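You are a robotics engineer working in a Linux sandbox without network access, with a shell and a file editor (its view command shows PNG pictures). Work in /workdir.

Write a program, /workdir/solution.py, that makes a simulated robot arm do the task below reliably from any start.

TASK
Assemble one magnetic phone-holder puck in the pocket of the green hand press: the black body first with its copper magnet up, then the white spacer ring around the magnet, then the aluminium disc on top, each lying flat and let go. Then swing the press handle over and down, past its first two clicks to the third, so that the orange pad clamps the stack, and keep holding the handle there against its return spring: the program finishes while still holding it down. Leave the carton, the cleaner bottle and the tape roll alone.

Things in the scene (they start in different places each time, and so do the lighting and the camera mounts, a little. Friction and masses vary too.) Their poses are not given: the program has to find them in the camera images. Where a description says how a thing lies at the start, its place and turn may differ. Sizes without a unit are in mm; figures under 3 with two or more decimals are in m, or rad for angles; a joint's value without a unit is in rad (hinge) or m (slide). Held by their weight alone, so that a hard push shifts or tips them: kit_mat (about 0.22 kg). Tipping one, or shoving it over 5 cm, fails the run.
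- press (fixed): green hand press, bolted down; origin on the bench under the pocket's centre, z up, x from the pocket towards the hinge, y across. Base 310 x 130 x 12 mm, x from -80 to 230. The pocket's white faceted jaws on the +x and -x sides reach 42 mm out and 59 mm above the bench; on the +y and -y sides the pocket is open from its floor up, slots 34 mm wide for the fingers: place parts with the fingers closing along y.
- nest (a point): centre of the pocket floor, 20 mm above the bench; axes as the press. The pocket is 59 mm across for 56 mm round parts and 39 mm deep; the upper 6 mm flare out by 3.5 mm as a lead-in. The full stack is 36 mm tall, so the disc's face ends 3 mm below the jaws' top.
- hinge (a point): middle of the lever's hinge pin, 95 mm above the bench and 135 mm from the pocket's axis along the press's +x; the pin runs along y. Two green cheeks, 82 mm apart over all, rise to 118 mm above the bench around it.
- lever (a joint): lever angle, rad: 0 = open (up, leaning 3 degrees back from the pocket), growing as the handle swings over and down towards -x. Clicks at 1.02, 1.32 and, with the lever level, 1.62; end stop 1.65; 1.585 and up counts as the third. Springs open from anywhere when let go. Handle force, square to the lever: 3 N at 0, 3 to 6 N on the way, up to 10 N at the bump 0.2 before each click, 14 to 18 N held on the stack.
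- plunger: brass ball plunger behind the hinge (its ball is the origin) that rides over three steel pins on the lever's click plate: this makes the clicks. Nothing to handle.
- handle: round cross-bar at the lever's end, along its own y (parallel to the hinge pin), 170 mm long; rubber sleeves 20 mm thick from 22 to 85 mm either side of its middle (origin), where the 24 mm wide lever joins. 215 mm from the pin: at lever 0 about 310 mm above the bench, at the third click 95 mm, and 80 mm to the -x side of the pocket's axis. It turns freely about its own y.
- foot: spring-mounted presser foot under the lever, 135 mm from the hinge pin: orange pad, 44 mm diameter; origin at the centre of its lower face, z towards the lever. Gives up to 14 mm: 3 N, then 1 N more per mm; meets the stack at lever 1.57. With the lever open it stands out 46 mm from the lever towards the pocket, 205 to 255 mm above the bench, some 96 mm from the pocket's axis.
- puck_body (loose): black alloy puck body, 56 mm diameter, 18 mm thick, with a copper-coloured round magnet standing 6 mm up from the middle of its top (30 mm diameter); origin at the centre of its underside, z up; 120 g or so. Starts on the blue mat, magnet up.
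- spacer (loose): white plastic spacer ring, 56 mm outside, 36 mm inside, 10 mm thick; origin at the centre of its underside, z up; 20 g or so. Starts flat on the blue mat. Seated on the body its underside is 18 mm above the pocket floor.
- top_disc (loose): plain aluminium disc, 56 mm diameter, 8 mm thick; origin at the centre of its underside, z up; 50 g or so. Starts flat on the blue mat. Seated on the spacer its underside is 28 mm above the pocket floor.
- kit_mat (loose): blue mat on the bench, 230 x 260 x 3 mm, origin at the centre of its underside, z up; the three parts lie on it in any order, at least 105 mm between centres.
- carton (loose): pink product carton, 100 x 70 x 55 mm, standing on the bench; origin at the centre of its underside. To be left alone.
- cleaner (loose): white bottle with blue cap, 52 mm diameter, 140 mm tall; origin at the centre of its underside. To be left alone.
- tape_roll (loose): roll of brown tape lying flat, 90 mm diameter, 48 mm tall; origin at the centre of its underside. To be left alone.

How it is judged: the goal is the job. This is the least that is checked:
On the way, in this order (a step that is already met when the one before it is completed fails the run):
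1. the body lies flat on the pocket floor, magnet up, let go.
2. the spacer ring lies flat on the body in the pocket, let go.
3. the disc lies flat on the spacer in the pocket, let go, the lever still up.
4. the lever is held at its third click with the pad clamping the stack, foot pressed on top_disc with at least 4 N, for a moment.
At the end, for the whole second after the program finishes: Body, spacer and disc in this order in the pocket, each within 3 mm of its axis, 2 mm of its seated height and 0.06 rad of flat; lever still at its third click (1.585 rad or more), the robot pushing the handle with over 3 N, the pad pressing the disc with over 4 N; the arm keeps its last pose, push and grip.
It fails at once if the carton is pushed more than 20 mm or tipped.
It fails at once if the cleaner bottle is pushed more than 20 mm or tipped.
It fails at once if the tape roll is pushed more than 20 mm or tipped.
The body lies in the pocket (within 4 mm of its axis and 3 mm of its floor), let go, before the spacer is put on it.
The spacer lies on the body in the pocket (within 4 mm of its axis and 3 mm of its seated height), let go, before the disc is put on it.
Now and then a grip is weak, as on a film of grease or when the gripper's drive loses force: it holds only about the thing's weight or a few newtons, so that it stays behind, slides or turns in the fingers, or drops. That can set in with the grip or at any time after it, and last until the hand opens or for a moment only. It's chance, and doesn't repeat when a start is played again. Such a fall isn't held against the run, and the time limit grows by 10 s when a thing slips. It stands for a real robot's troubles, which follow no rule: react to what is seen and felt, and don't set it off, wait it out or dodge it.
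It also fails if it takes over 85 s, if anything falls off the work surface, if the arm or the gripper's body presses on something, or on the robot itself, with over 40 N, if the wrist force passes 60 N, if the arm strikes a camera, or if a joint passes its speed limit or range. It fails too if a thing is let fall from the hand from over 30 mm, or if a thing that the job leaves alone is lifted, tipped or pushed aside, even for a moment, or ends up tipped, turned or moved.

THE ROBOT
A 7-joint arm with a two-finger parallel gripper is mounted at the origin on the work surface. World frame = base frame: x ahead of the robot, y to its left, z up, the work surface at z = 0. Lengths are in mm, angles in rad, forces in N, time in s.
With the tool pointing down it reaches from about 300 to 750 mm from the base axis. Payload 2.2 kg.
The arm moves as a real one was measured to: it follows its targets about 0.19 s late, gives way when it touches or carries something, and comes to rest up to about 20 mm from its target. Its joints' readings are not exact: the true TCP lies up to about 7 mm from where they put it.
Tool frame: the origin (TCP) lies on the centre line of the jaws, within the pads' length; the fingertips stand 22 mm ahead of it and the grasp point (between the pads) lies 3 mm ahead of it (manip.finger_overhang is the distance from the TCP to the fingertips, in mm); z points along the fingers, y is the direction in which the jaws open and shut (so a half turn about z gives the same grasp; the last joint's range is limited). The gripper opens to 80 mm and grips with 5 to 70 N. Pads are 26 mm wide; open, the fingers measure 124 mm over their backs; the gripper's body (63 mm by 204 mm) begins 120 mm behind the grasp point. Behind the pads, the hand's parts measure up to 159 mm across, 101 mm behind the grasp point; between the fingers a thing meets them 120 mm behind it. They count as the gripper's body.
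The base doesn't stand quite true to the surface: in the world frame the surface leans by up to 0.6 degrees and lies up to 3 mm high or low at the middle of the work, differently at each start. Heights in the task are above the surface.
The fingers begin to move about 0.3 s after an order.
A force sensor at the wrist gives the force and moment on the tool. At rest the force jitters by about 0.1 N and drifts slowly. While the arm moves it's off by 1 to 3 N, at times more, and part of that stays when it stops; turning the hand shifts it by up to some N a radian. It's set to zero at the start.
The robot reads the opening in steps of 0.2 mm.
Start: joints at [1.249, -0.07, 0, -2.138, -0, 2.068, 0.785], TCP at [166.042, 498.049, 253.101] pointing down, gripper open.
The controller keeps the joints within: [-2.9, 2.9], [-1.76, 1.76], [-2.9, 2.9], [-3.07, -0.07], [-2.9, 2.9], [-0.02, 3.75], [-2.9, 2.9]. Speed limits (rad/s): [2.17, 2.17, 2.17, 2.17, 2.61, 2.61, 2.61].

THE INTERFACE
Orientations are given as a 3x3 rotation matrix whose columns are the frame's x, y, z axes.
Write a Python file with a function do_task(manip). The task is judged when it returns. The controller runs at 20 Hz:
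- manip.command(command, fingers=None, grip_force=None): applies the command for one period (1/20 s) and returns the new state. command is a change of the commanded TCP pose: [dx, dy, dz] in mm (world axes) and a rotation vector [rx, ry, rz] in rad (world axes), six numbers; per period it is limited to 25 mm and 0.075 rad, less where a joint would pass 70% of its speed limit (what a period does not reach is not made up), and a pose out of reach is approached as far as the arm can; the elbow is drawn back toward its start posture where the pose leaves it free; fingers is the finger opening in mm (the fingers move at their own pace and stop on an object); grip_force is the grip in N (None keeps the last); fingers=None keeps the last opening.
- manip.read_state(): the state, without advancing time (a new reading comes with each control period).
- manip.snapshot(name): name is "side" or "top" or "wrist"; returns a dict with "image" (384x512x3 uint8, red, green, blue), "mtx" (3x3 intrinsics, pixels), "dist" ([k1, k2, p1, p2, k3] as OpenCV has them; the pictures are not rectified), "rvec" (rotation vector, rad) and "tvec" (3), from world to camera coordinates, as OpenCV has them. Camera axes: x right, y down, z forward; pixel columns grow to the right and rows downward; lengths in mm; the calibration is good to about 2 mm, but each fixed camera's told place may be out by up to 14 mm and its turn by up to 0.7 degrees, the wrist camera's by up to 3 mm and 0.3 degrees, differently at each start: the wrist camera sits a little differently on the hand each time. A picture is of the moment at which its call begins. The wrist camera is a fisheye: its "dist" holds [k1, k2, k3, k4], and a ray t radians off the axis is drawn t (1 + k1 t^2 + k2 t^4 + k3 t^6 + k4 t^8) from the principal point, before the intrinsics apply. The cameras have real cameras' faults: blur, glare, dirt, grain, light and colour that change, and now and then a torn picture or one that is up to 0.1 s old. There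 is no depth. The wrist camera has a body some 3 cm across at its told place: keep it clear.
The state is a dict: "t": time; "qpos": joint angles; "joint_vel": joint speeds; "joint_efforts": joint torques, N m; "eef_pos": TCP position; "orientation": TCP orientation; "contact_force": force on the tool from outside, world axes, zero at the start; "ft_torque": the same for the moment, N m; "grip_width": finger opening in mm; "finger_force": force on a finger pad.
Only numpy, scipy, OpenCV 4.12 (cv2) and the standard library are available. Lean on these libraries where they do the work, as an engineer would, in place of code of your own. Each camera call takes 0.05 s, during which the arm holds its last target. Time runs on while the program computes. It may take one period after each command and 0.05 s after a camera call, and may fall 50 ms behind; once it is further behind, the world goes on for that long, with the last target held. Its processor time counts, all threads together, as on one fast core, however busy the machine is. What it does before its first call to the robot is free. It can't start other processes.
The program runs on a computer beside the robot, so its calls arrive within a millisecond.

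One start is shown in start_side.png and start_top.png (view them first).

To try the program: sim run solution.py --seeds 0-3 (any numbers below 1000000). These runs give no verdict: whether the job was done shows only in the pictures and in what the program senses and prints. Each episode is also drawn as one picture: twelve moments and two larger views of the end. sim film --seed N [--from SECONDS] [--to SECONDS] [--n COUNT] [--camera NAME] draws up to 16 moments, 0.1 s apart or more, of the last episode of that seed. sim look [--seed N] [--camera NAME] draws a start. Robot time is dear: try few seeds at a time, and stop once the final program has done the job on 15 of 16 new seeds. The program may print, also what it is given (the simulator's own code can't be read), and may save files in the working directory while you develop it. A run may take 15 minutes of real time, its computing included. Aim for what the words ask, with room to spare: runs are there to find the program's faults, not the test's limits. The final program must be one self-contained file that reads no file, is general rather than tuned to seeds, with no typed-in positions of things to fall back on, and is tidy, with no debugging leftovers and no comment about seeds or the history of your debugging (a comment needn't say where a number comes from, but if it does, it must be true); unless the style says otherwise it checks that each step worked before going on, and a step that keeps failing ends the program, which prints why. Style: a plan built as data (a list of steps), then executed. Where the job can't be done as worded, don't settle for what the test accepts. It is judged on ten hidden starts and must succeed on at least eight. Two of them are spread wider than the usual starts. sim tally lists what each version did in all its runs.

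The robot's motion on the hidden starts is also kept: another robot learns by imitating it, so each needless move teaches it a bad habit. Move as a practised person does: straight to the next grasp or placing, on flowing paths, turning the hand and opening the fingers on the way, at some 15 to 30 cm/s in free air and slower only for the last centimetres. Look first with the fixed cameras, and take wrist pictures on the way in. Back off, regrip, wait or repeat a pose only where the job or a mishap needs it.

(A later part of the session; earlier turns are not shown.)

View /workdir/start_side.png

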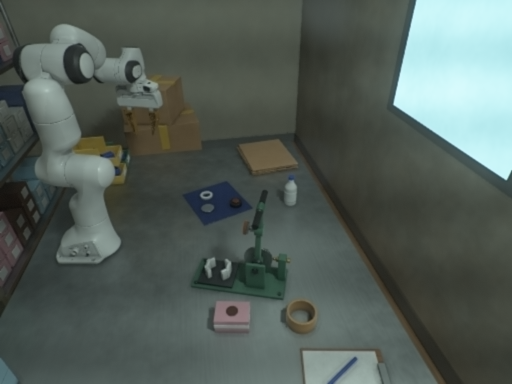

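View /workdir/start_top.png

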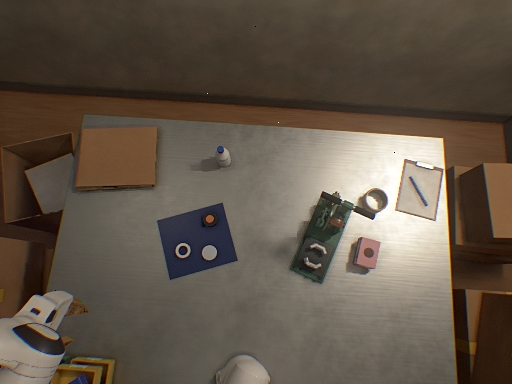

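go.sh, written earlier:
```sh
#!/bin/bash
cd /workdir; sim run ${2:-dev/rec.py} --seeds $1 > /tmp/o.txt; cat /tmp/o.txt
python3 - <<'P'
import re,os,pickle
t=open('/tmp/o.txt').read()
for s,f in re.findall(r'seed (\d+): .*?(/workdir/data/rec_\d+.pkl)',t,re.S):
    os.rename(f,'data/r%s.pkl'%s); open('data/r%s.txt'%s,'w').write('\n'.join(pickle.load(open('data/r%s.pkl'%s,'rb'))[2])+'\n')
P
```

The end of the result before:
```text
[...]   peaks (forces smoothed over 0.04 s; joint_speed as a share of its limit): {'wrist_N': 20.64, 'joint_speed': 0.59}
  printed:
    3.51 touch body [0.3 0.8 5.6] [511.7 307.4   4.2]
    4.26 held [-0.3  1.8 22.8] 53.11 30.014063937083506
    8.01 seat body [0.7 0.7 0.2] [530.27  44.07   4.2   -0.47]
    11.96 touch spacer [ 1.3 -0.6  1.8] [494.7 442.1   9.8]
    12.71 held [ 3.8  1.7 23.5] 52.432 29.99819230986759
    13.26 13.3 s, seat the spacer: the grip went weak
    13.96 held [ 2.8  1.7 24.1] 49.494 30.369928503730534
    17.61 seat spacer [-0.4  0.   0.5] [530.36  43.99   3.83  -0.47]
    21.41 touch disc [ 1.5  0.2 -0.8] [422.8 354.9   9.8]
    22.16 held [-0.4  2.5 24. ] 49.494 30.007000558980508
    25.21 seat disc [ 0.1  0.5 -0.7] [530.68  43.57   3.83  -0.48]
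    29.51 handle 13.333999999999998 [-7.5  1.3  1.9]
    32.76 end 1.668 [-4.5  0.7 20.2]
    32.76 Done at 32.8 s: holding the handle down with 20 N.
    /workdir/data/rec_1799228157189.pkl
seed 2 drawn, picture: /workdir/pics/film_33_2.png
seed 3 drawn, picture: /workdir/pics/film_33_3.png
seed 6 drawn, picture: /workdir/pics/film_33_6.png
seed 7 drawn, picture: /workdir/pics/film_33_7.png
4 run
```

```bash
cd /workdir; cat > dev/fing.py <<'E'
import pickle,sys,numpy as np
sys.path[:0]=['dev','.']
from plot import plot
pan=[]
for n in sys.argv[1:]:
    log=pickle.load(open('data/r%s.pkl'%n,'rb'))[0]; g=lambda k:np.array([s[k] for s in log]); t=g('t')
    pan.append((n+' width, pad force, z/5, Fz',t,np.c_[np.minimum(g('grip_width'),60),g('finger_force'),np.minimum(g('eef_pos')[:,2]/5,60),g('contact_force')[:,2]]))
plot(pan,W=1800,H=330)
E
python3 dev/fing.py 2 3 7; grep ' at ' data/r2.txt | awk '$1>7.5 && $1<10'; python3 dev/show.py 2 4 10 && cp dev/o2.png dev/o3.png; python3 dev/fing.py 2 3 7
```

View /workdir/dev/o.png

View /workdir/dev/o3.png

```text
7.58   at [-4.8 -5.6 61.3] [ 0.9  0.3 -0.1]
7.62   at [-4.7 -4.8 56.1] [ 0.7  0.6 -0.4]
7.67   at [-4.6 -3.8 52.1] [ 0.5  0.2 -0.6]
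7.78   at [-3.8 -1.5 46.7] [ 0.2  0.6 -0.6]
7.83   at [-3.6 -0.6 45.4] [-0.4  0.7 -0.3]
7.88   at [-3.3  0.1 44.7] [-0.3  0.3  0.1]
7.92   at [-2.9  0.6 44.5] [-0.1  0.4  0.2]
7.97   at [-2.4  0.8 44.5] [-0.1  0.5  0.4]
8.03   at [-2.   0.9 44.5] [-0.1  0.4  0.7]
8.07   at [-1.6  0.8 44.3] [-0.1  0.6  0.9]
8.12   at [-1.1  0.6 43.7] [0.  0.8 1.2]
8.18   at [-0.7  0.3 42.6] [0.1 0.5 1.1]
8.22   at [-0.3  0.1 41. ] [-0.1  0.3  0.8]
8.28   at [-0.  -0.2 38.8] [-0.4  0.3  0.7]
8.32   at [ 0.1 -0.4 36.2] [-0.4  0.5  0.5]
8.38   at [ 0.1 -0.7 33.4] [-0.4  0.7  0.3]
8.43   at [ 0.  -0.8 30.4] [0.  0.4 0.3]
8.47   at [ 0.  -0.8 27.4] [0.8 0.  0.6]
8.53   at [ 0.1 -0.7 24.4] [0.8 0.1 0.6]
8.57   at [ 0.1 -0.6 21.6] [ 0.3  0.3 -0.1]
8.62   at [ 0.1 -0.5 18.8] [-0.   0.4 -0.4]
8.68   at [ 0.2 -0.5 16.2] [0.1 0.9 0.1]
8.72   at [ 0.2 -0.5 13.8] [ 0.6  1.  -0.2]
8.78   at [ 0.2 -0.4 11.6] [ 0.4  0.5 -0.4]
8.82   at [ 0.2 -0.4  9.7] [-0.2  0.4  0.1]
8.88   at [ 0.2 -0.3  8. ] [-0.1  0.5  0.2]
8.93   at [ 0.2 -0.3  6.6] [-0.1  0.9  0.2]
8.97   at [ 0.3 -0.2  6.2] [-1.4  1.7  3.8]
9.03   at [ 0.3 -0.3  6.1] [-2.7  2.2  8.4]
9.07   at [ 0.3 -0.3  6.1] [-3.   2.3  9.9]
9.12   at [ 0.3 -0.2  6. ] [-3.3  2.5 10.9]
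9.18   at [ 0.3 -0.3  6. ] [-3.6  2.6 11.9]
```

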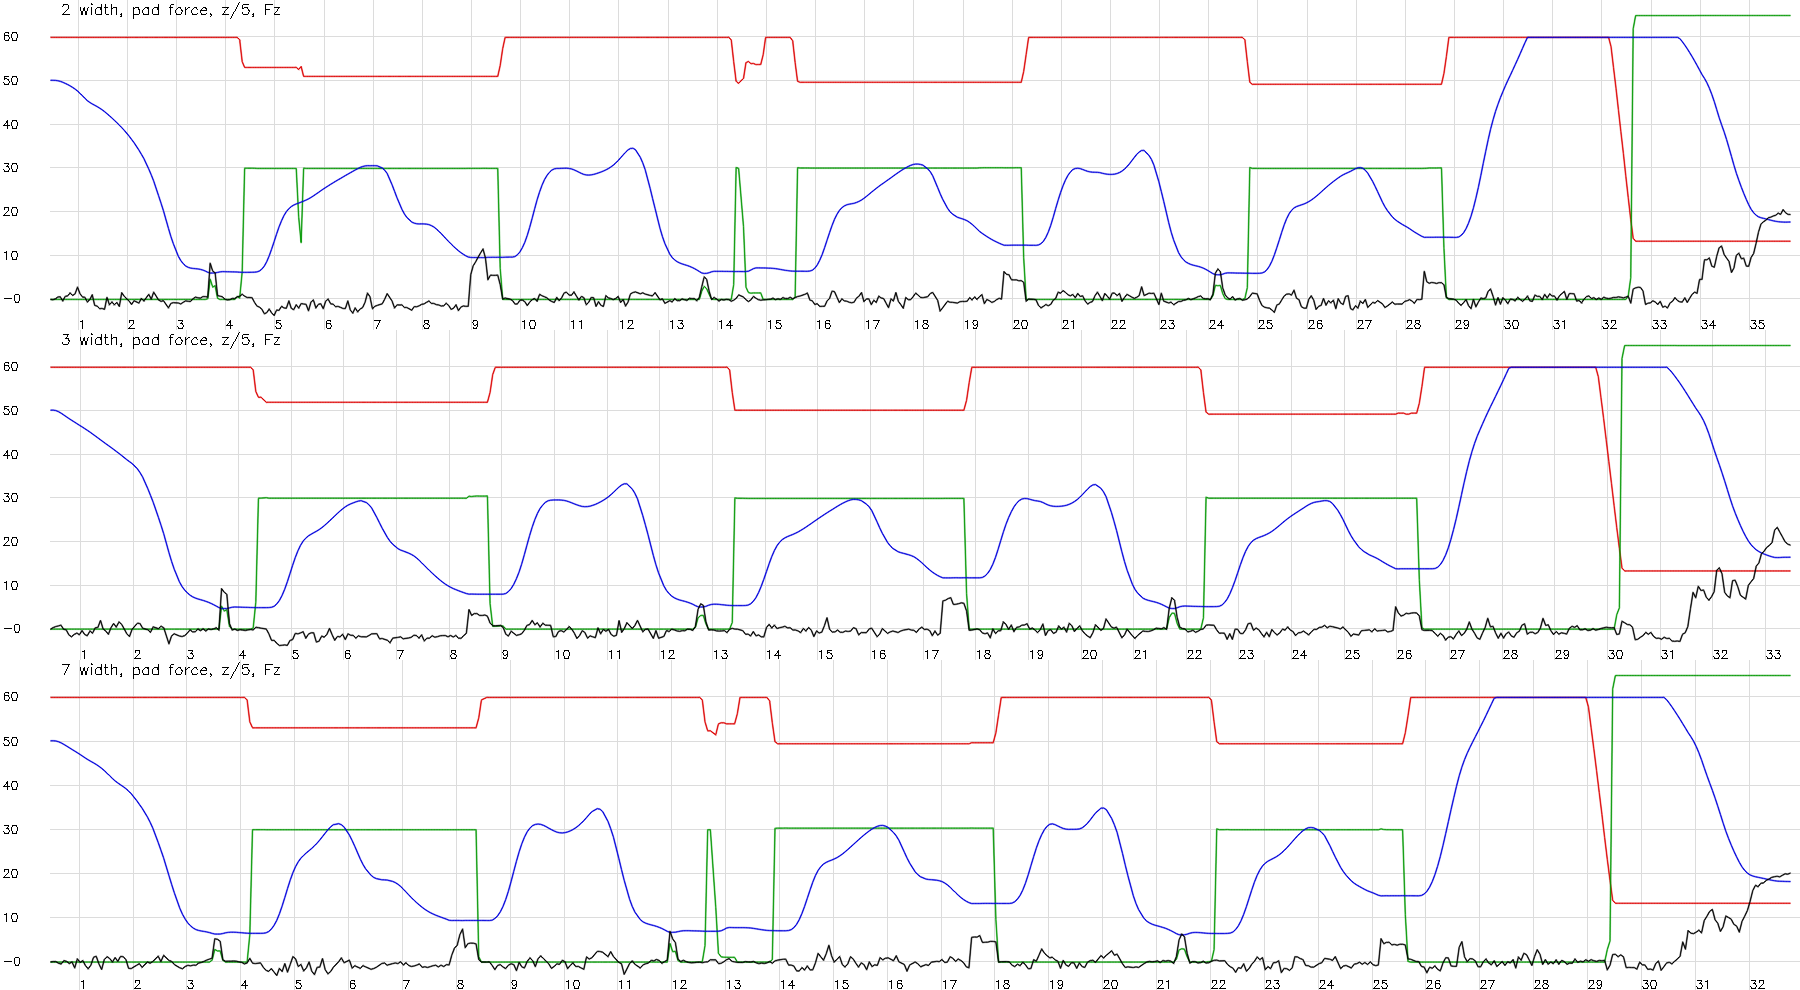

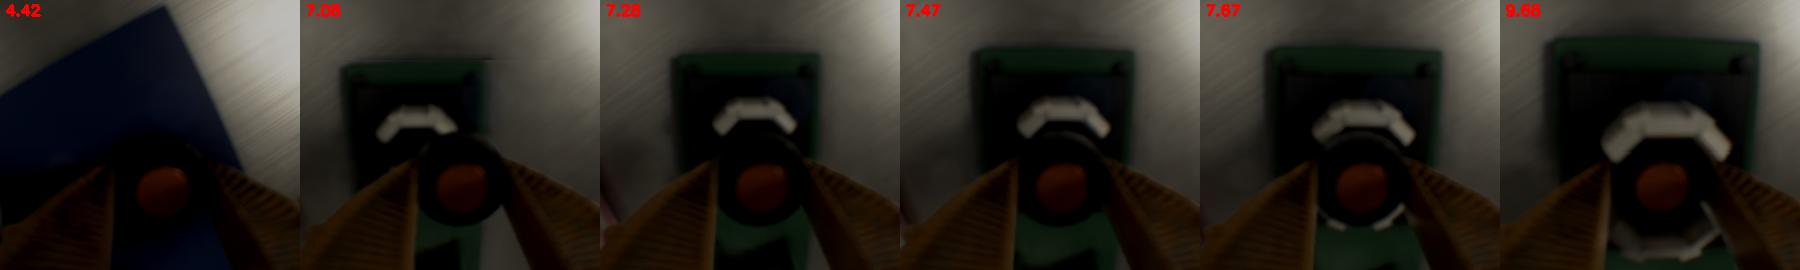

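```bash
cd /workdir; PYTHONPATH=dev python3 - <<'E'
from ed import *
rep("CLAMP_FORCE = 18.5","CLAMP_FORCE = 19.5")
between("    def seat_tolerance","    def ground",'''    @property
    def seat_tolerance(self):
        """How much too high a seated part may feel."""
        return 2.5 if self.depth_checked else 5.0

''')
rep("        self.depth_error = 0.0  # felt height less the height the wrist camera gives\n","        self.depth_error = 0.0  # felt height less the height the wrist camera gives\n        self.depth_checked = False\n")
rep("        tolerance = self.seat_tolerance(part)\n","        tolerance, firm = self.seat_tolerance, True\n")
rep("            if route.length - remaining < 20","            firm &= arm.pad_force > 0.8 * PART_GRIP\n            if route.length - remaining < 20")
rep("""        self.depth_error += gap
""","""        if firm:  # otherwise the part may have slid down in the fingers
            self.depth_error, self.depth_checked = np.clip(self.depth_error + gap, -3.5, 3.5), True
""")
import ed
ed.s=ed.s.replace("self.seat_tolerance(part)","self.seat_tolerance")
save()
E
cat > dev/inj.py <<'E'
import sys,json; sys.path.insert(0,'/workdir/dev')
import rec,numpy as np,solution as S
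CFG=json.load(open('/workdir/dev/fault.json'))
def do_task(m):
    orig=rec.Tap.command; st=dict(done=set(),n=0,weak=False)
    def command(s,c,fingers=None,grip_force=None):
        f=sys._getframe(1); aim=f.f_locals['aim']; L=None
        while f:
            if f.f_code.co_name in('place','swing'): L=f.f_locals; name=f.f_code.co_name; break
            f=f.f_back
        if fingers: st['weak']=False
        if L and name=='place' and L['part'].name in CFG and L['part'].name not in st['done']:
            j=L['self']; d,h=CFG[L['part'].name]
            if S.apart(aim,L['planned'])<d and aim[2]-22-j.press[2]-59<h: st['done'].add(L['part'].name); st['n']=3; print('INJECT',L['part'].name,round(s.log[-1]['t'],2))
        if L and name=='swing' and 'handle' in CFG and 'h' not in st['done'] and L['lever']>CFG['handle'][1]:
            st['done'].add('h'); print('INJECT handle',round(s.log[-1]['t'],2))
            if CFG['handle'][0]=='weak': st['weak']=True
            else: st['n']=10
        if st['n']>0 and not fingers: st['n']-=1; fingers=57.5
        if st['weak']: grip_force=5
        r=s.m.command(c,fingers=fingers,grip_force=grip_force); a=s.arm
        s.log.append(dict(r,cmd=c,aim=aim.copy(),trim=a.trim.copy(),zero=a.zero.copy(),fingers=fingers)); return r
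    rec.Tap.command=command
    try: rec.do_task(m)
    finally: rec.Tap.command=orig
E
echo '{"body":[270,999],"spacer":[6,45],"disc":[210,999],"handle":["weak",0.9]}' > dev/fault.json; dev/go.sh 8-9 dev/inj.py
```

```text
seed 8: ran (52.52 s, 0.22 s of it while the program computed)
  peaks (forces smoothed over 0.04 s; joint_speed as a share of its limit): {'wrist_N': 25.53, 'joint_speed': 0.59}
  printed:
    3.72 touch body [-1.2  1.3  2.4] [479.8 292.2   3. ]
    4.47 held [ 0.9  1.4 23. ] 53.11 30.05851399138919
    INJECT body 4.47
    5.32 5.3 s, seat the body: the body slipped out of the fingers
    7.87 touch body [ 1.2 -0.6  0.5] [478.9 291.3   5.4]
    8.62 held [ 2.8  1.4 23.3] 53.11 30.00007599592209
    12.17 seat body [-0.2  0.4 -0.2] [518.43  27.61   2.92  -0.24]
    16.12 touch spacer [ 1.4 -0.9  0.9] [461.6 417.5   5.4]
    16.87 held [ 4.1  0.7 23.2] 52.205999999999996 29.999571559019387
    INJECT spacer 18.92
    19.72 19.7 s, seat the spacer: the spacer slipped out of the fingers
    22.67 tamp spacer -0.5
    26.92 touch disc [ 0.9  0.5 -0.2] [372.7 297.2   5.4]
    27.67 held [ 0.3  1.6 23.2] 52.432 30.000187754631042
    INJECT disc 28.37
    29.17 29.2 s, seat the disc: the disc slipped out of the fingers
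    32.17 touch disc [ 1.2 -0.5 -4. ] [459.8 142.1   6.1]
    32.92 held [ 1.5  1.  23.3] 52.205999999999996 30.000009387731552
    35.32 seat disc [-0.7  0.5 -0.3] [518.22  27.81   2.6   -0.24]
    39.62 handle 16.046 [-0.4  0.  -0.2]
    INJECT handle 40.77
    46.47 46.5 s, swing the lever to the third click: the handle slipped in the fingers
    47.92 handle 16.046 [ 3.5 -0.6 -1.7]
    51.22 end 1.657 [-5.  -1.8 21.6]
    51.22 Done at 51.2 s: holding the handle down with 22 N.
    /workdir/data/rec_1799228304396.pkl
seed 9: ran (53.12 s, 0.22 s of it while the program computed)
  peaks (forces smoothed over 0.04 s; joint_speed as a share of its limit): {'wrist_N': 28.34, 'joint_speed': 0.57}
  printed:
    3.72 touch body [-0.7  1.1  1.4] [469.3 320.4   3. ]
    4.47 held [ 0.1  3.6 23.2] 53.11 30.0245606325916
    INJECT body 5.27
    6.07 6.1 s, seat the body: the body slipped out of the fingers
    8.67 touch body [ 0.7 -0.6 -0.4] [484.9 105.4   4.4]
    9.42 held [ 1.5  3.  23.6] 53.11 30.000009387731552
    12.62 seat body [ 0.  -0.   0.5] [457.23 -78.53   3.81  -0.23]
    16.62 touch spacer [ 0.8 -0.3  0.3] [379.  312.7   4.4]
    17.37 held [ 0.5  3.9 23.8] 52.657999999999994 30.000026951311156
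    INJECT spacer 19.42
    20.22 20.2 s, seat the spacer: the spacer slipped out of the fingers
    23.17 tamp spacer -1.0
    27.27 touch disc [ 0.7 -0.2  0.2] [437.7 175.7   4.4]
    28.02 held [ 0.8  3.6 24.1] 52.205999999999996 30.000040233135223
    INJECT disc 28.57
    29.37 29.4 s, seat the disc: the disc slipped out of the fingers
    32.57 touch disc [ 0.5 -1.  -4.8] [447.2  40.1   6.7]
    33.32 held [-0.6  3.5 24.7] 52.205999999999996 30.000126510858536
    35.92 seat disc [ 0.4  0.6 -1. ] [456.98 -78.66   3.01  -0.23]
    40.22 handle 16.046 [-3.7  0.8  1.1]
    INJECT handle 41.37
    47.12 47.1 s, swing the lever to the third click: the handle slipped in the fingers
    48.67 handle 16.046 [ 2.8 -0.5 -2.1]
    51.82 end 1.654 [-4.1  3.9 21. ]
    51.82 Done at 51.8 s: holding the handle down with 21 N.
    /workdir/data/rec_1799228303484.pkl
seed 8 drawn, picture: /workdir/pics/film_35_8.png
seed 9 drawn, picture: /workdir/pics/film_35_9.png
2 run
```

View /workdir/pics/film_35_9.png

```bash
cd /workdir; python3 dev/show.py 9 15 53; grep -h scan data/r[89].txt; echo '{"body":[40,999],"spacer":[100,999],"disc":[25,999],"handle":["open",1.0]}' > dev/fault.json; dev/go.sh 10-11 dev/inj.py;  grep -h -e scan -e stack data/r1[01].txt
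```

View /workdir/dev/o.png

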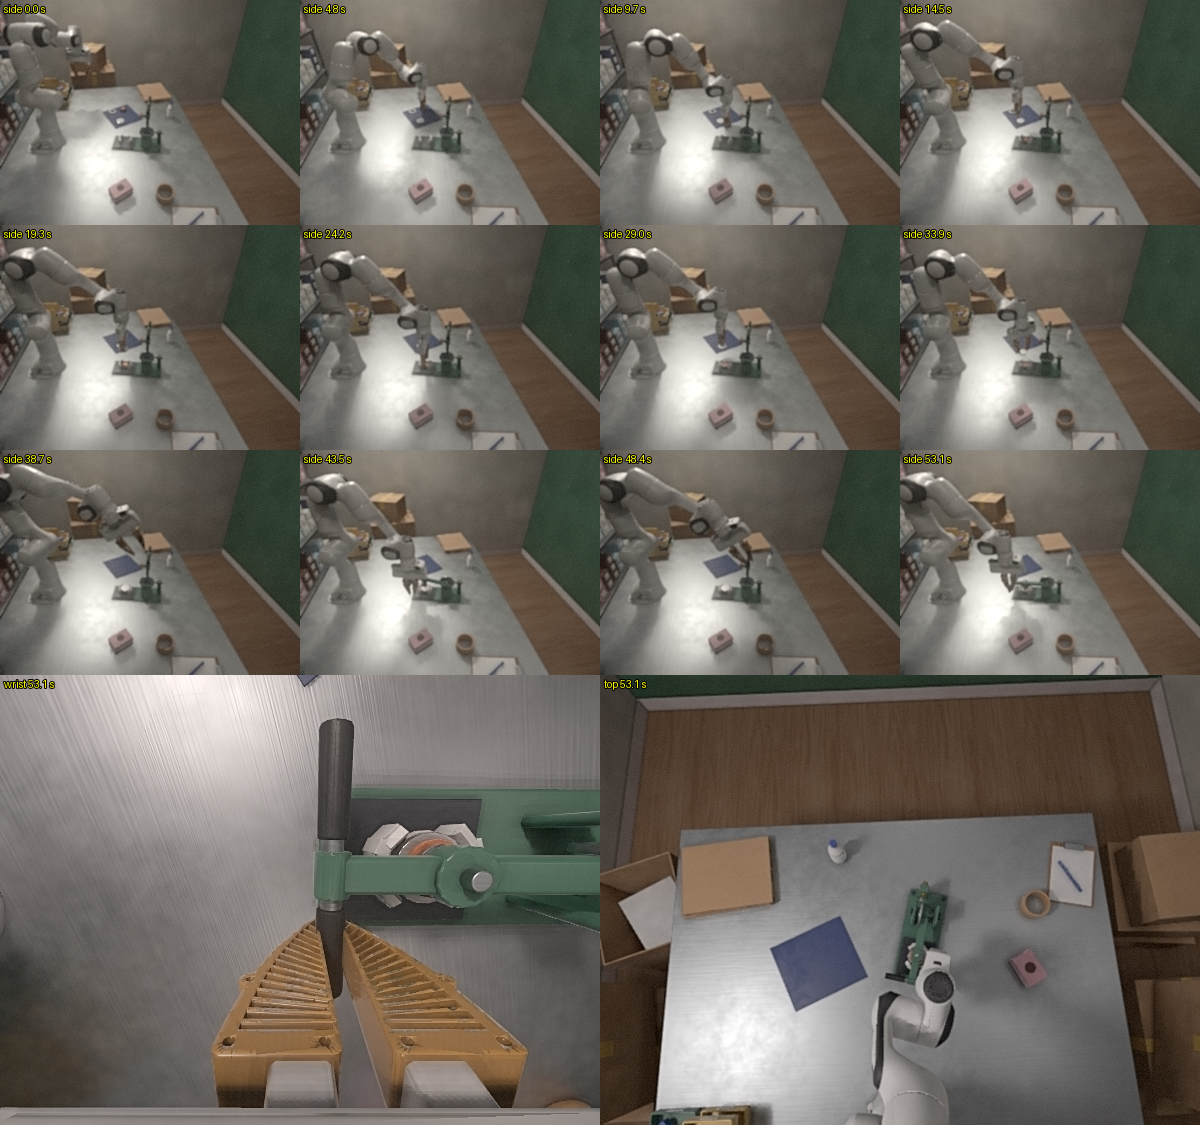

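```text
6.37   scan [(array([479., 292.,   5.]), np.float32(0.87)), (array([475., 292.,  22.]), np.float32(0.93)), (array([469., 289.,  42.]), np.float32(0.95)), (array([463., 288.,  61.]), np.float32(0.93))]
30.22   scan [(array([459., 141.,   6.]), np.float32(0.95)), (array([458., 144.,  23.]), np.float32(0.91)), (array([450., 143.,  43.]), np.float32(0.76)), (array([444., 146.,  62.]), np.float32(0.57))]
7.12   scan [(array([484., 106.,   4.]), np.float32(0.93)), (array([478., 104.,  21.]), np.float32(0.92)), (array([471., 104.,  41.]), np.float32(0.92)), (array([463., 103.,  60.]), np.float32(0.86))]
30.47   scan [(array([444.,  38.,   6.]), np.float32(0.87)), (array([440.,  41.,  23.]), np.float32(0.83)), (array([437.,  37.,  43.]), np.float32(0.84)), (array([429.,  37.,  62.]), np.float32(0.73))]
seed 10: ran (88.58 s, 0.18 s of it while the program computed)
  peaks (forces smoothed over 0.04 s; joint_speed as a share of its limit): {'wrist_N': 17.9, 'joint_speed': 0.6}
  printed:
    3.63 touch body [0.1 1.3 5.8] [583.4 248.9   3. ]
    4.38 held [-0.8  0.4 22.8] 53.11 30.035103212067042
    INJECT body 6.38
    7.13 7.1 s, seat the body: the body slipped out of the fingers
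    16.18 tamp body 7.9
    19.73 touch body [0.  0.1 4.9] [ 501.  -245.    25.8]
    20.48 held [ 0.  -0.  22.9] 53.11 29.998079985380173
    23.28 seat body [ 0.2 -0.7  8.6] [ 500.86 -245.1     1.66   -0.51]
    23.73 23.7 s, seat the body: the body was felt +9 mm from its seat
    30.13 touch body [-0.2 -0.3  4.5] [ 503.1 -228.2   60.7]
    31.43 31.4 s, grip the body: the fingers shut to 0 mm, so not on the body
    37.73 touch body [-0.1 -0.   4.5] [ 505.2 -227.2   60.7]
    39.03 39.0 s, grip the body: the fingers shut to 0 mm, so not on the body
    42.38 tamp body 8.1
    45.93 touch body [-0.1 -0.2  4.9] [ 500.9 -245.1   25.7]
    46.68 held [ 0.   0.  22.9] 53.11 29.99891549348831
    49.48 seat body [1.5 0.  1.4] [ 501.01 -244.79    2.01   -0.51]
    54.28 touch spacer [ 1.2 -3.2  1.7] [539.8 382.2   8.8]
    55.03 held [ 1.8  0.1 23.7] 50.172000000000004 30.0367002737039
    INJECT spacer 57.28
    58.08 58.1 s, seat the spacer: the spacer slipped out of the fingers
    61.33 touch spacer [ 0.3 -0.7 -2.6] [ 535.3 -138.     6.2]
    62.08 held [ 1.1 -0.1 25. ] 49.72 30.001511704176664
    65.13 seat spacer [ 0.5 -0.1  6.4] [ 501.04 -245.42    1.28   -0.51]
    65.63 65.6 s, seat the spacer: the spacer was felt +6 mm from its seat
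    69.08 tamp spacer 5.5
    72.53 touch spacer [-0.1 -0.1  5.5] [ 501.  -245.4   43.4]
    73.28 held [ 1.2  0.7 24.1] 49.72 30.000622908119112
    75.88 seat spacer [-0.2 -0.4  7.3] [ 500.85 -245.08    1.39   -0.51]
    76.38 76.4 s, seat the spacer: the spacer was felt +7 mm from its seat
    79.83 tamp spacer 5.3
    83.33 touch spacer [-0.2 -0.1  4.4] [ 500.9 -245.1   43.4]
    84.08 held [ 0.6  0.8 24.4] 49.946 30.07450854828221
    86.78 seat spacer [ 0.5 -0.2  5.4] [ 500.72 -244.88    1.89   -0.51]
    87.28 87.3 s, seat the spacer: the spacer was felt +5 mm from its seat
    87.28 Giving up: could not seat the spacer in 4 tries.
    /workdir/data/rec_1799228469734.pkl
seed 11: ran (47.12 s, 0.32 s of it while the program computed)
  peaks (forces smoothed over 0.04 s; joint_speed as a share of its limit): {'wrist_N': 26.35, 'joint_speed': 0.6}
  printed:
    3.62 touch body [-1.4  1.   1.6] [504.4 233.8   0.5]
    4.37 held [ 2.   3.1 22.3] 53.11 30.219285412458703
    INJECT body 6.22
    6.97 7.0 s, seat the body: the body slipped out of the fingers
    9.62 tamp body 4.0
    14.62 touch spacer [ 0.7 -0.5 -1. ] [426.5 291.6   2. ]
    15.37 held [ 2.9  3.  23.1] 52.657999999999994 29.999907889869064
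    INJECT spacer 17.22
    18.02 18.0 s, seat the spacer: the spacer slipped out of the fingers
    20.72 tamp spacer 3.8
    25.37 touch disc [ 0.6 -0.  -1.2] [409.  208.3   2. ]
    26.12 held [ 1.6  3.3 23.7] 52.205999999999996 30.00061109662056
    INJECT disc 27.97
    28.67 28.7 s, seat the disc: the disc slipped out of the fingers
    31.12 tamp disc 4.2
    35.97 handle 16.046 [-6.   3.4  1.9]
    INJECT handle 37.27
    40.97 41.0 s, swing the lever to the third click: the handle slipped in the fingers
    42.37 handle 16.046 [-0.6  0.2 -0.1]
    45.72 end 1.683 [-3.9  3.3 21.7]
    45.72 Done at 45.7 s: holding the handle down with 22 N.
    /workdir/data/rec_1799228386156.pkl
seed 10 drawn, picture: /workdir/pics/film_37_10.png
seed 11 drawn, picture: /workdir/pics/film_37_11.png
2 run
7.73   stack 0.06 -0.26
7.73   scan [(array([ 490., -286.,    5.]), np.float32(0.44)), (array([ 467., -382.,   22.]), np.float32(0.47)), (array([ 508., -247.,   42.]), np.float32(0.52)), (array([ 599., -298.,   61.]), np.float32(0.45))]
8.98   scan [(array([ 441., -452.,    5.]), np.float32(0.48)), (array([ 436., -445.,   22.]), np.float32(0.48)), (array([ 436., -437.,   42.]), np.float32(0.5)), (array([ 604., -373.,   61.]), np.float32(0.55))]
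10.53   scan [(array([ 710., -298.,    5.]), np.float32(0.56)), (array([ 692., -299.,   22.]), np.float32(0.68)), (array([ 677., -289.,   42.]), np.float32(0.65)), (array([ 503., -226.,   61.]), np.float32(0.64))]
11.73   stack 0.07 -0.31
11.73   scan [(array([ 639., -350.,    5.]), np.float32(0.52)), (array([ 627., -343.,   22.]), np.float32(0.5)), (array([ 511., -250.,   42.]), np.float32(0.46)), (array([ 505., -250.,   61.]), np.float32(0.53))]
12.88   scan [(array([ 528., -255.,    5.]), np.float32(0.54)), (array([ 518., -250.,   22.]), np.float32(0.55)), (array([ 509., -244.,   42.]), np.float32(0.56)), (array([ 494., -241.,   61.]), np.float32(0.56))]
24.73   stack 0.06 -0.34
24.73   scan [(array([ 472., -394.,    5.]), np.float32(0.54)), (array([ 642., -351.,   22.]), np.float32(0.54)), (array([ 624., -339.,   42.]), np.float32(0.55)), (array([ 490., -250.,   61.]), np.float32(0.49))]
25.98   scan [(array([ 476., -459.,    5.]), np.float32(0.5)), (array([ 470., -452.,   22.]), np.float32(0.47)), (array([ 436., -437.,   42.]), np.float32(0.48)), (array([ 599., -375.,   61.]), np.float32(0.57))]
27.53   scan [(array([ 710., -299.,    5.]), np.float32(0.56)), (array([ 692., -300.,   22.]), np.float32(0.67)), (array([ 506., -236.,   42.]), np.float32(0.67)), (array([ 503., -228.,   61.]), np.float32(0.66))]
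32.28   stack 0.05 -0.38
32.28   scan [(array([ 520., -249.,    5.]), np.float32(0.54)), (array([ 512., -246.,   22.]), np.float32(0.53)), (array([ 512., -245.,   42.]), np.float32(0.55)), (array([ 505., -240.,   61.]), np.float32(0.53))]
33.53   scan [(array([ 447., -457.,    5.]), np.float32(0.74)), (array([ 444., -449.,   22.]), np.float32(0.74)), (array([ 439., -439.,   42.]), np.float32(0.73)), (array([ 435., -430.,   61.]), np.float32(0.73))]
35.08   scan [(array([ 508., -247.,    5.]), np.float32(0.58)), (array([ 508., -241.,   22.]), np.float32(0.61)), (array([ 507., -233.,   42.]), np.float32(0.64)), (array([ 505., -227.,   61.]), np.float32(0.67))]
39.88   stack 0.08 -0.34
39.88   scan [(array([ 526., -251.,    5.]), np.float32(0.53)), (array([ 520., -248.,   22.]), np.float32(0.57)), (array([ 510., -245.,   42.]), np.float32(0.58)), (array([ 505., -241.,   61.]), np.float32(0.55))]
49.98   stack 0.15 -0.55
58.93   stack 0.05 -0.34
58.93   scan [(array([ 533., -140.,    5.]), np.float32(0.98)), (array([ 526., -143.,   22.]), np.float32(0.94)), (array([ 514., -146.,   42.]), np.float32(0.81)), (array([ 508., -155.,   61.]), np.float32(0.79))]
66.58   stack 0.11 0.96
66.58   scan [(array([ 510., -253.,    4.]), np.float32(0.81)), (array([ 510., -249.,   21.]), np.float32(0.94)), (array([ 507., -249.,   41.]), np.float32(0.71)), (array([ 495., -243.,   60.]), np.float32(0.76))]
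77.33   stack 0.09 0.96
77.33   scan [(array([ 511., -254.,    4.]), np.float32(0.83)), (array([ 510., -248.,   21.]), np.float32(0.94)), (array([ 505., -250.,   41.]), np.float32(0.75)), (array([ 495., -244.,   60.]), np.float32(0.78))]
7.62   stack 1.16 -0.18
18.77   stack 1.19 0.99
29.32   stack -0.01 0.88
```

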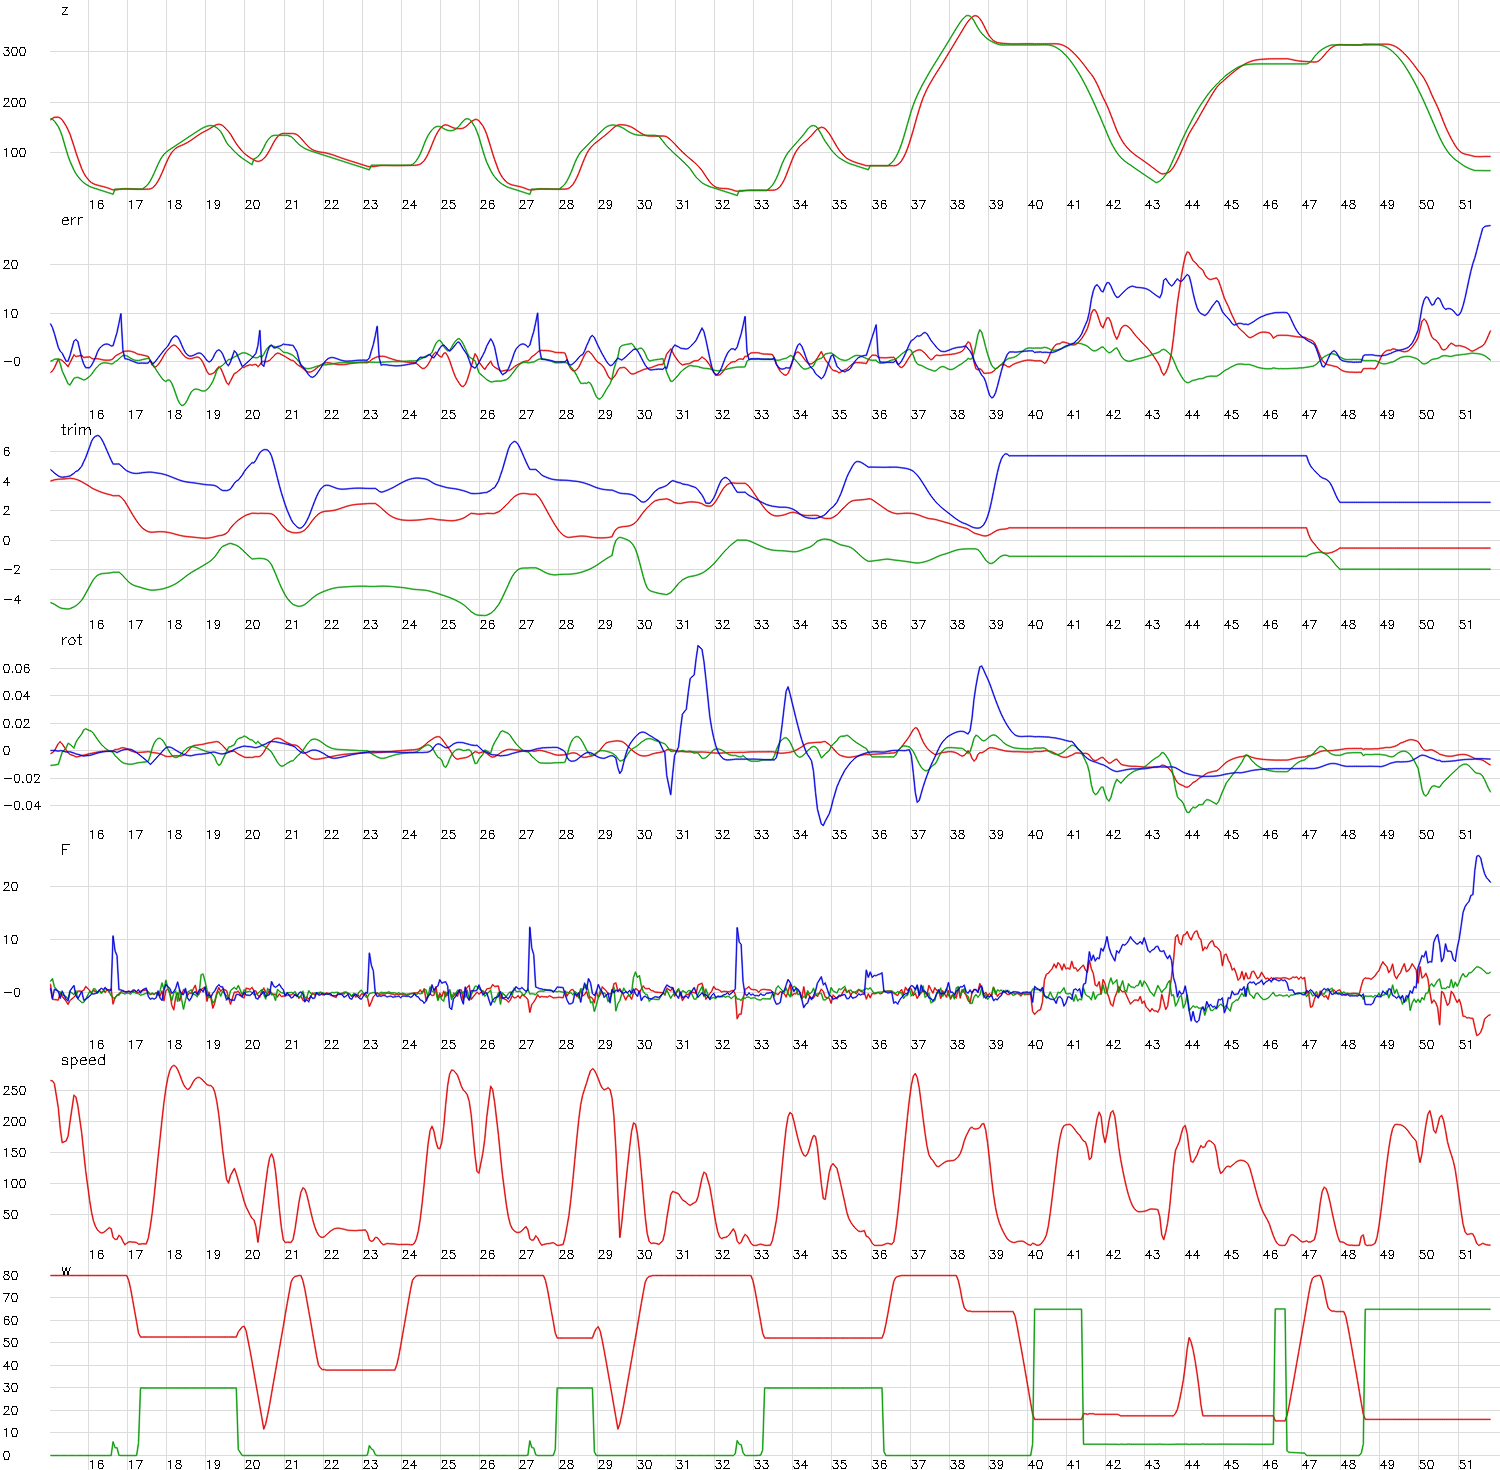

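```bash
cd /workdir; python3 dev/show.py 10 6.5 51; (for s in $(seq 100 219); do sim look --seed $s --camera top | awk -v s=$s '{print s,$2}'; done > dev/looks.txt); wc -l dev/looks.txt
```

View /workdir/dev/o2.png

```text
120 dev/looks.txt
```

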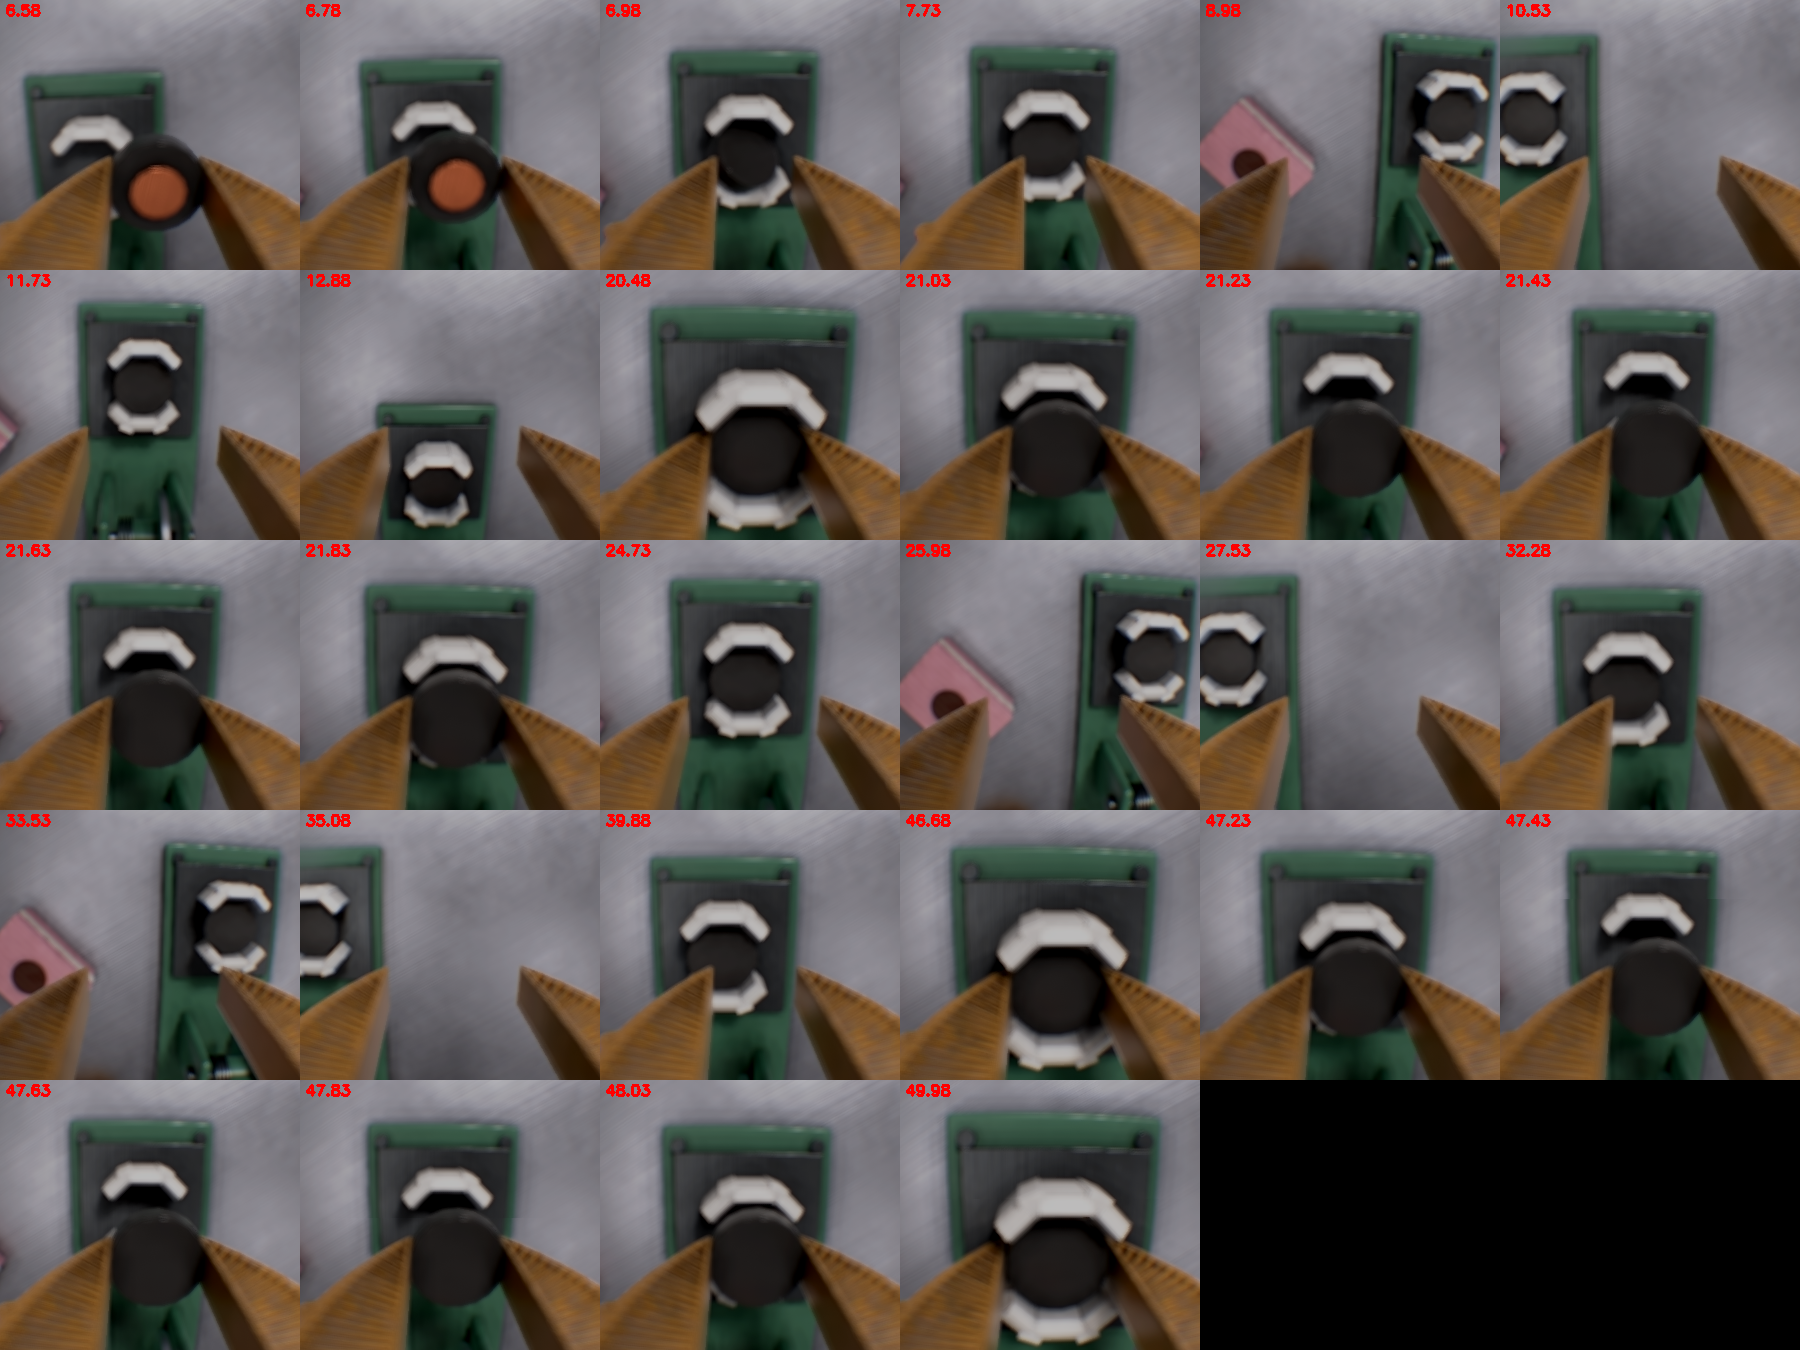

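```bash
cd /workdir; cat > dev/many.py <<'E'
import pickle,numpy as np,cv2,sys
sys.path.insert(0,'.')
import solution as S
np.set_printoptions(precision=2,suppress=True,linewidth=160); cv2.setNumThreads(1)
shot=pickle.load(open('data/s3.pkl','rb'))['top']; rows=[]; ims=[]
for l in open('dev/looks.txt'):
    s,f=l.split(); im=cv2.imread(f); out=[]; S.print=lambda*a:out.append(a); P=S.Picture(dict(shot,image=im[...,::-1].copy()))
    try: sp,pr,bo=S.survey_bench(P)
    except S.Mishap as e: print(s,e,out); continue
    q=np.array([S.about_z(-pr[3])@(v-pr[:3]) for v in sp.values()]); az=np.arctan2(pr[1],pr[0])
    rows.append([o[3] for o in out[:3]]+list(out[3][3:5])+[np.hypot(*pr[:2]),az,pr[3],pr[3]+np.pi-az,q[:,0].max(),q[:,1].min(),max(np.hypot(*v[:2]) for v in sp.values()),min(S.apart(v,bo) for v in sp.values())])
    for v,c in zip(list(sp.values())+[S.level(bo,140)],((0,0,255),(0,255,0),(0,0,0),(0,255,255))): cv2.circle(im,tuple(int(u) for u in P.project(v+[0,0,8])),3,c,-1)
    cv2.polylines(im,[np.int32(P.project(pr[:3]+np.array([[0,0,59],[230,0,12.]])@S.about_z(pr[3]).T))],False,(255,0,255),2)
    ims.append(im[110:310,120:380])
R=np.array(rows); print('body spacer disc jaws outline | r az yaw turn maxx miny rpart bottle'); print(len(R)); print(R.min(0)); print(np.median(R,0)); print(R.max(0))
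o=np.argsort(((R[:,:5]-np.median(R[:,:5],0))/R[:,:5].std(0)).min(1))[:21]; o=list(o)+list(np.argsort(R[:,-1])[:7])
cv2.imwrite('dev/o.png',np.vstack([np.hstack([ims[k] for k in o[i:i+7]]) for i in range(0,28,7)]))
E
python3 dev/many.py
```

View /workdir/dev/o.png

```text
213 the top camera does not show the body [('  top', 'body', array([832.,  12.,   3.]), np.float32(0.05))]
body spacer disc jaws outline | r az yaw turn maxx miny rpart bottle
119
[   0.51    0.68    0.63    0.52    0.39  399.11   -0.62   -0.64    2.53 -331.1  -537.19  475.55  115.11]
[  0.8    0.78   0.86   0.73   0.88 465.62  -0.28  -0.34   3.06 -53.09 296.97 617.61 282.25]
[  0.86   0.85   0.93   0.79   0.95 549.1    0.14   2.93   6.4  208.43 512.18 712.71 658.62]
```

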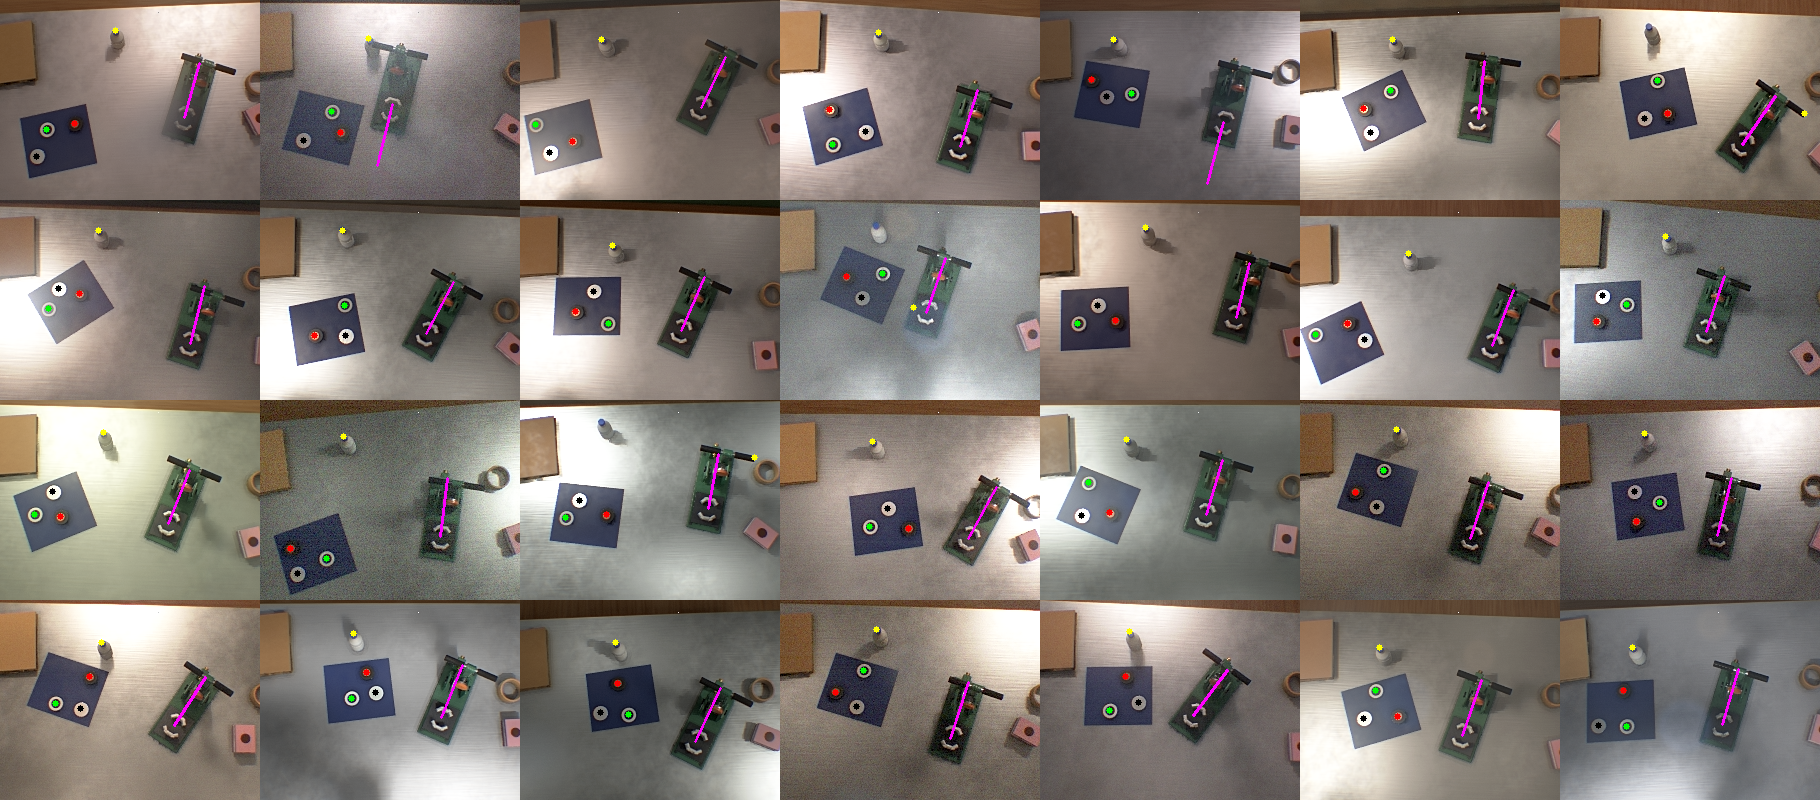

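```bash
cd /workdir; cp $(awk '$1==213{print $2}' dev/looks.txt) dev/o3.png; sed -n '/^def survey_bench/,/^# ------/p' solution.py
```

View /workdir/dev/o3.png

```text
def survey_bench(picture):
    """From a top camera picture: the parts' spots, the press's (x, y, z, yaw) and the bottle's spot."""
    step, centre = 4.0, np.array([450.0, 0.0, 12.0])
    view = picture.plan_view(centre, 640, step)
    x, y = grid(len(view), step)
    bench = (x > -250) & (np.hypot(x + centre[0], y) < 860)
    grey = view[bench & (view.max(axis=2) < 240) & (view.min(axis=2) > 20)][::5]
    balance = np.median(grey / grey.mean(axis=1, keepdims=True), axis=0)
    blue, green, _ = (cv2.blur(tint, (3, 3)) * bench for tint in tints(view / balance))
    mat = largest_blob(blue > np.percentile(blue[bench], 97.5) / 2)
    base = largest_blob(cv2.blur(np.maximum(green, -0.03), (5, 5)) > np.percentile(green[bench], 99.3) / 2)

    # The bottle's cap is the bluest thing off the mat.
    off_mat = cv2.dilate(mat.astype(np.uint8), np.ones((7, 7))) == 0
    cap = centre + peak(blue * off_mat, step)[0] - picture.centre
    bottle = level(picture.centre + cap * (BOTTLE_TOP - picture.centre[2]) / cap[2], 0.0)

    mat_centre = centre + [x[mat].mean(), y[mat].mean(), 0]
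    blue, _, light = tints(picture.plan_view(mat_centre, 210, 3.0) / balance)
    on_mat = cv2.getRectSubPix(mat.astype(np.float32), (int(len(blue) * 3.0 / step),) * 2,
                               tuple(np.argwhere(mat).mean(axis=0)[::-1]))
    on_mat = cv2.resize(on_mat, blue.shape)
    radius = np.hypot(*grid(27, 3.0))
    spots = {}
    for part in PARTS:
        outer, *looks = zip(*part.rings)
        templates = [np.select([radius < r for r in outer], look) for look in looks]
        offset, score = peak(correlate((blue, light), templates, radius < 38) * on_mat, 3.0)
        spot = level(mat_centre + offset, MAT_TOP)
        print("  top", part.name, spot.round(), round(score, 2))
        if score < 0.4 or any(apart(spot, other) < 70 for other in spots.values()):
            raise Mishap(f"the top camera does not show the {part.name}")
        spots[part.name] = spot

    # The white jaws give the pocket, and the green base stretches from there towards the hinge.
    base_centre = centre + [x[base].mean(), y[base].mean(), 0]
    jaw_level = level(base_centre, JAW_TOP)
    _, _, light = tints(picture.plan_view(jaw_level, 200, 4.0))
    fits = []
    for yaw in np.linspace(0, np.pi, 10, endpoint=False):
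        x, y = grid(27, 4.0, yaw)
        radius = np.hypot(x, y)
        jaws = (radius > 29.5) & (radius < 42) & (np.abs(y) < 0.72 * radius)
        fits.append((*peak(correlate((light,), (jaws * 1.0,), radius < 52), 4.0), yaw))
    offset, score, yaw = max(fits, key=lambda fit: fit[1])
    yaw = yaw - np.pi if (about_z(-yaw) @ offset)[0] > 0 else yaw
    origin = level(jaw_level + offset, 0.0)
    fits = [(*match_edges(picture, PRESS_OUTLINE, origin, yaw + turn, 6, 3.0), yaw + turn)
            for turn in np.linspace(-0.24, 0.24, 9)]
    origin, outline_score, yaw = max(fits, key=lambda fit: fit[1])
    origin, yaw, share = fit_edges(picture, PRESS_OUTLINE, origin, yaw, yaw_doubt=0.1, grain=2.0)
    print("  top press", origin.round(), round(yaw, 3), round(score, 2), round(outline_score, 2), round(share, 2))
    if score < 0.4 or outline_score < 0.25:
        raise Mishap("the top camera does not show the press")
    return spots, np.r_[origin, yaw], bottle


# ---------------------------------------------------------------- motion
```

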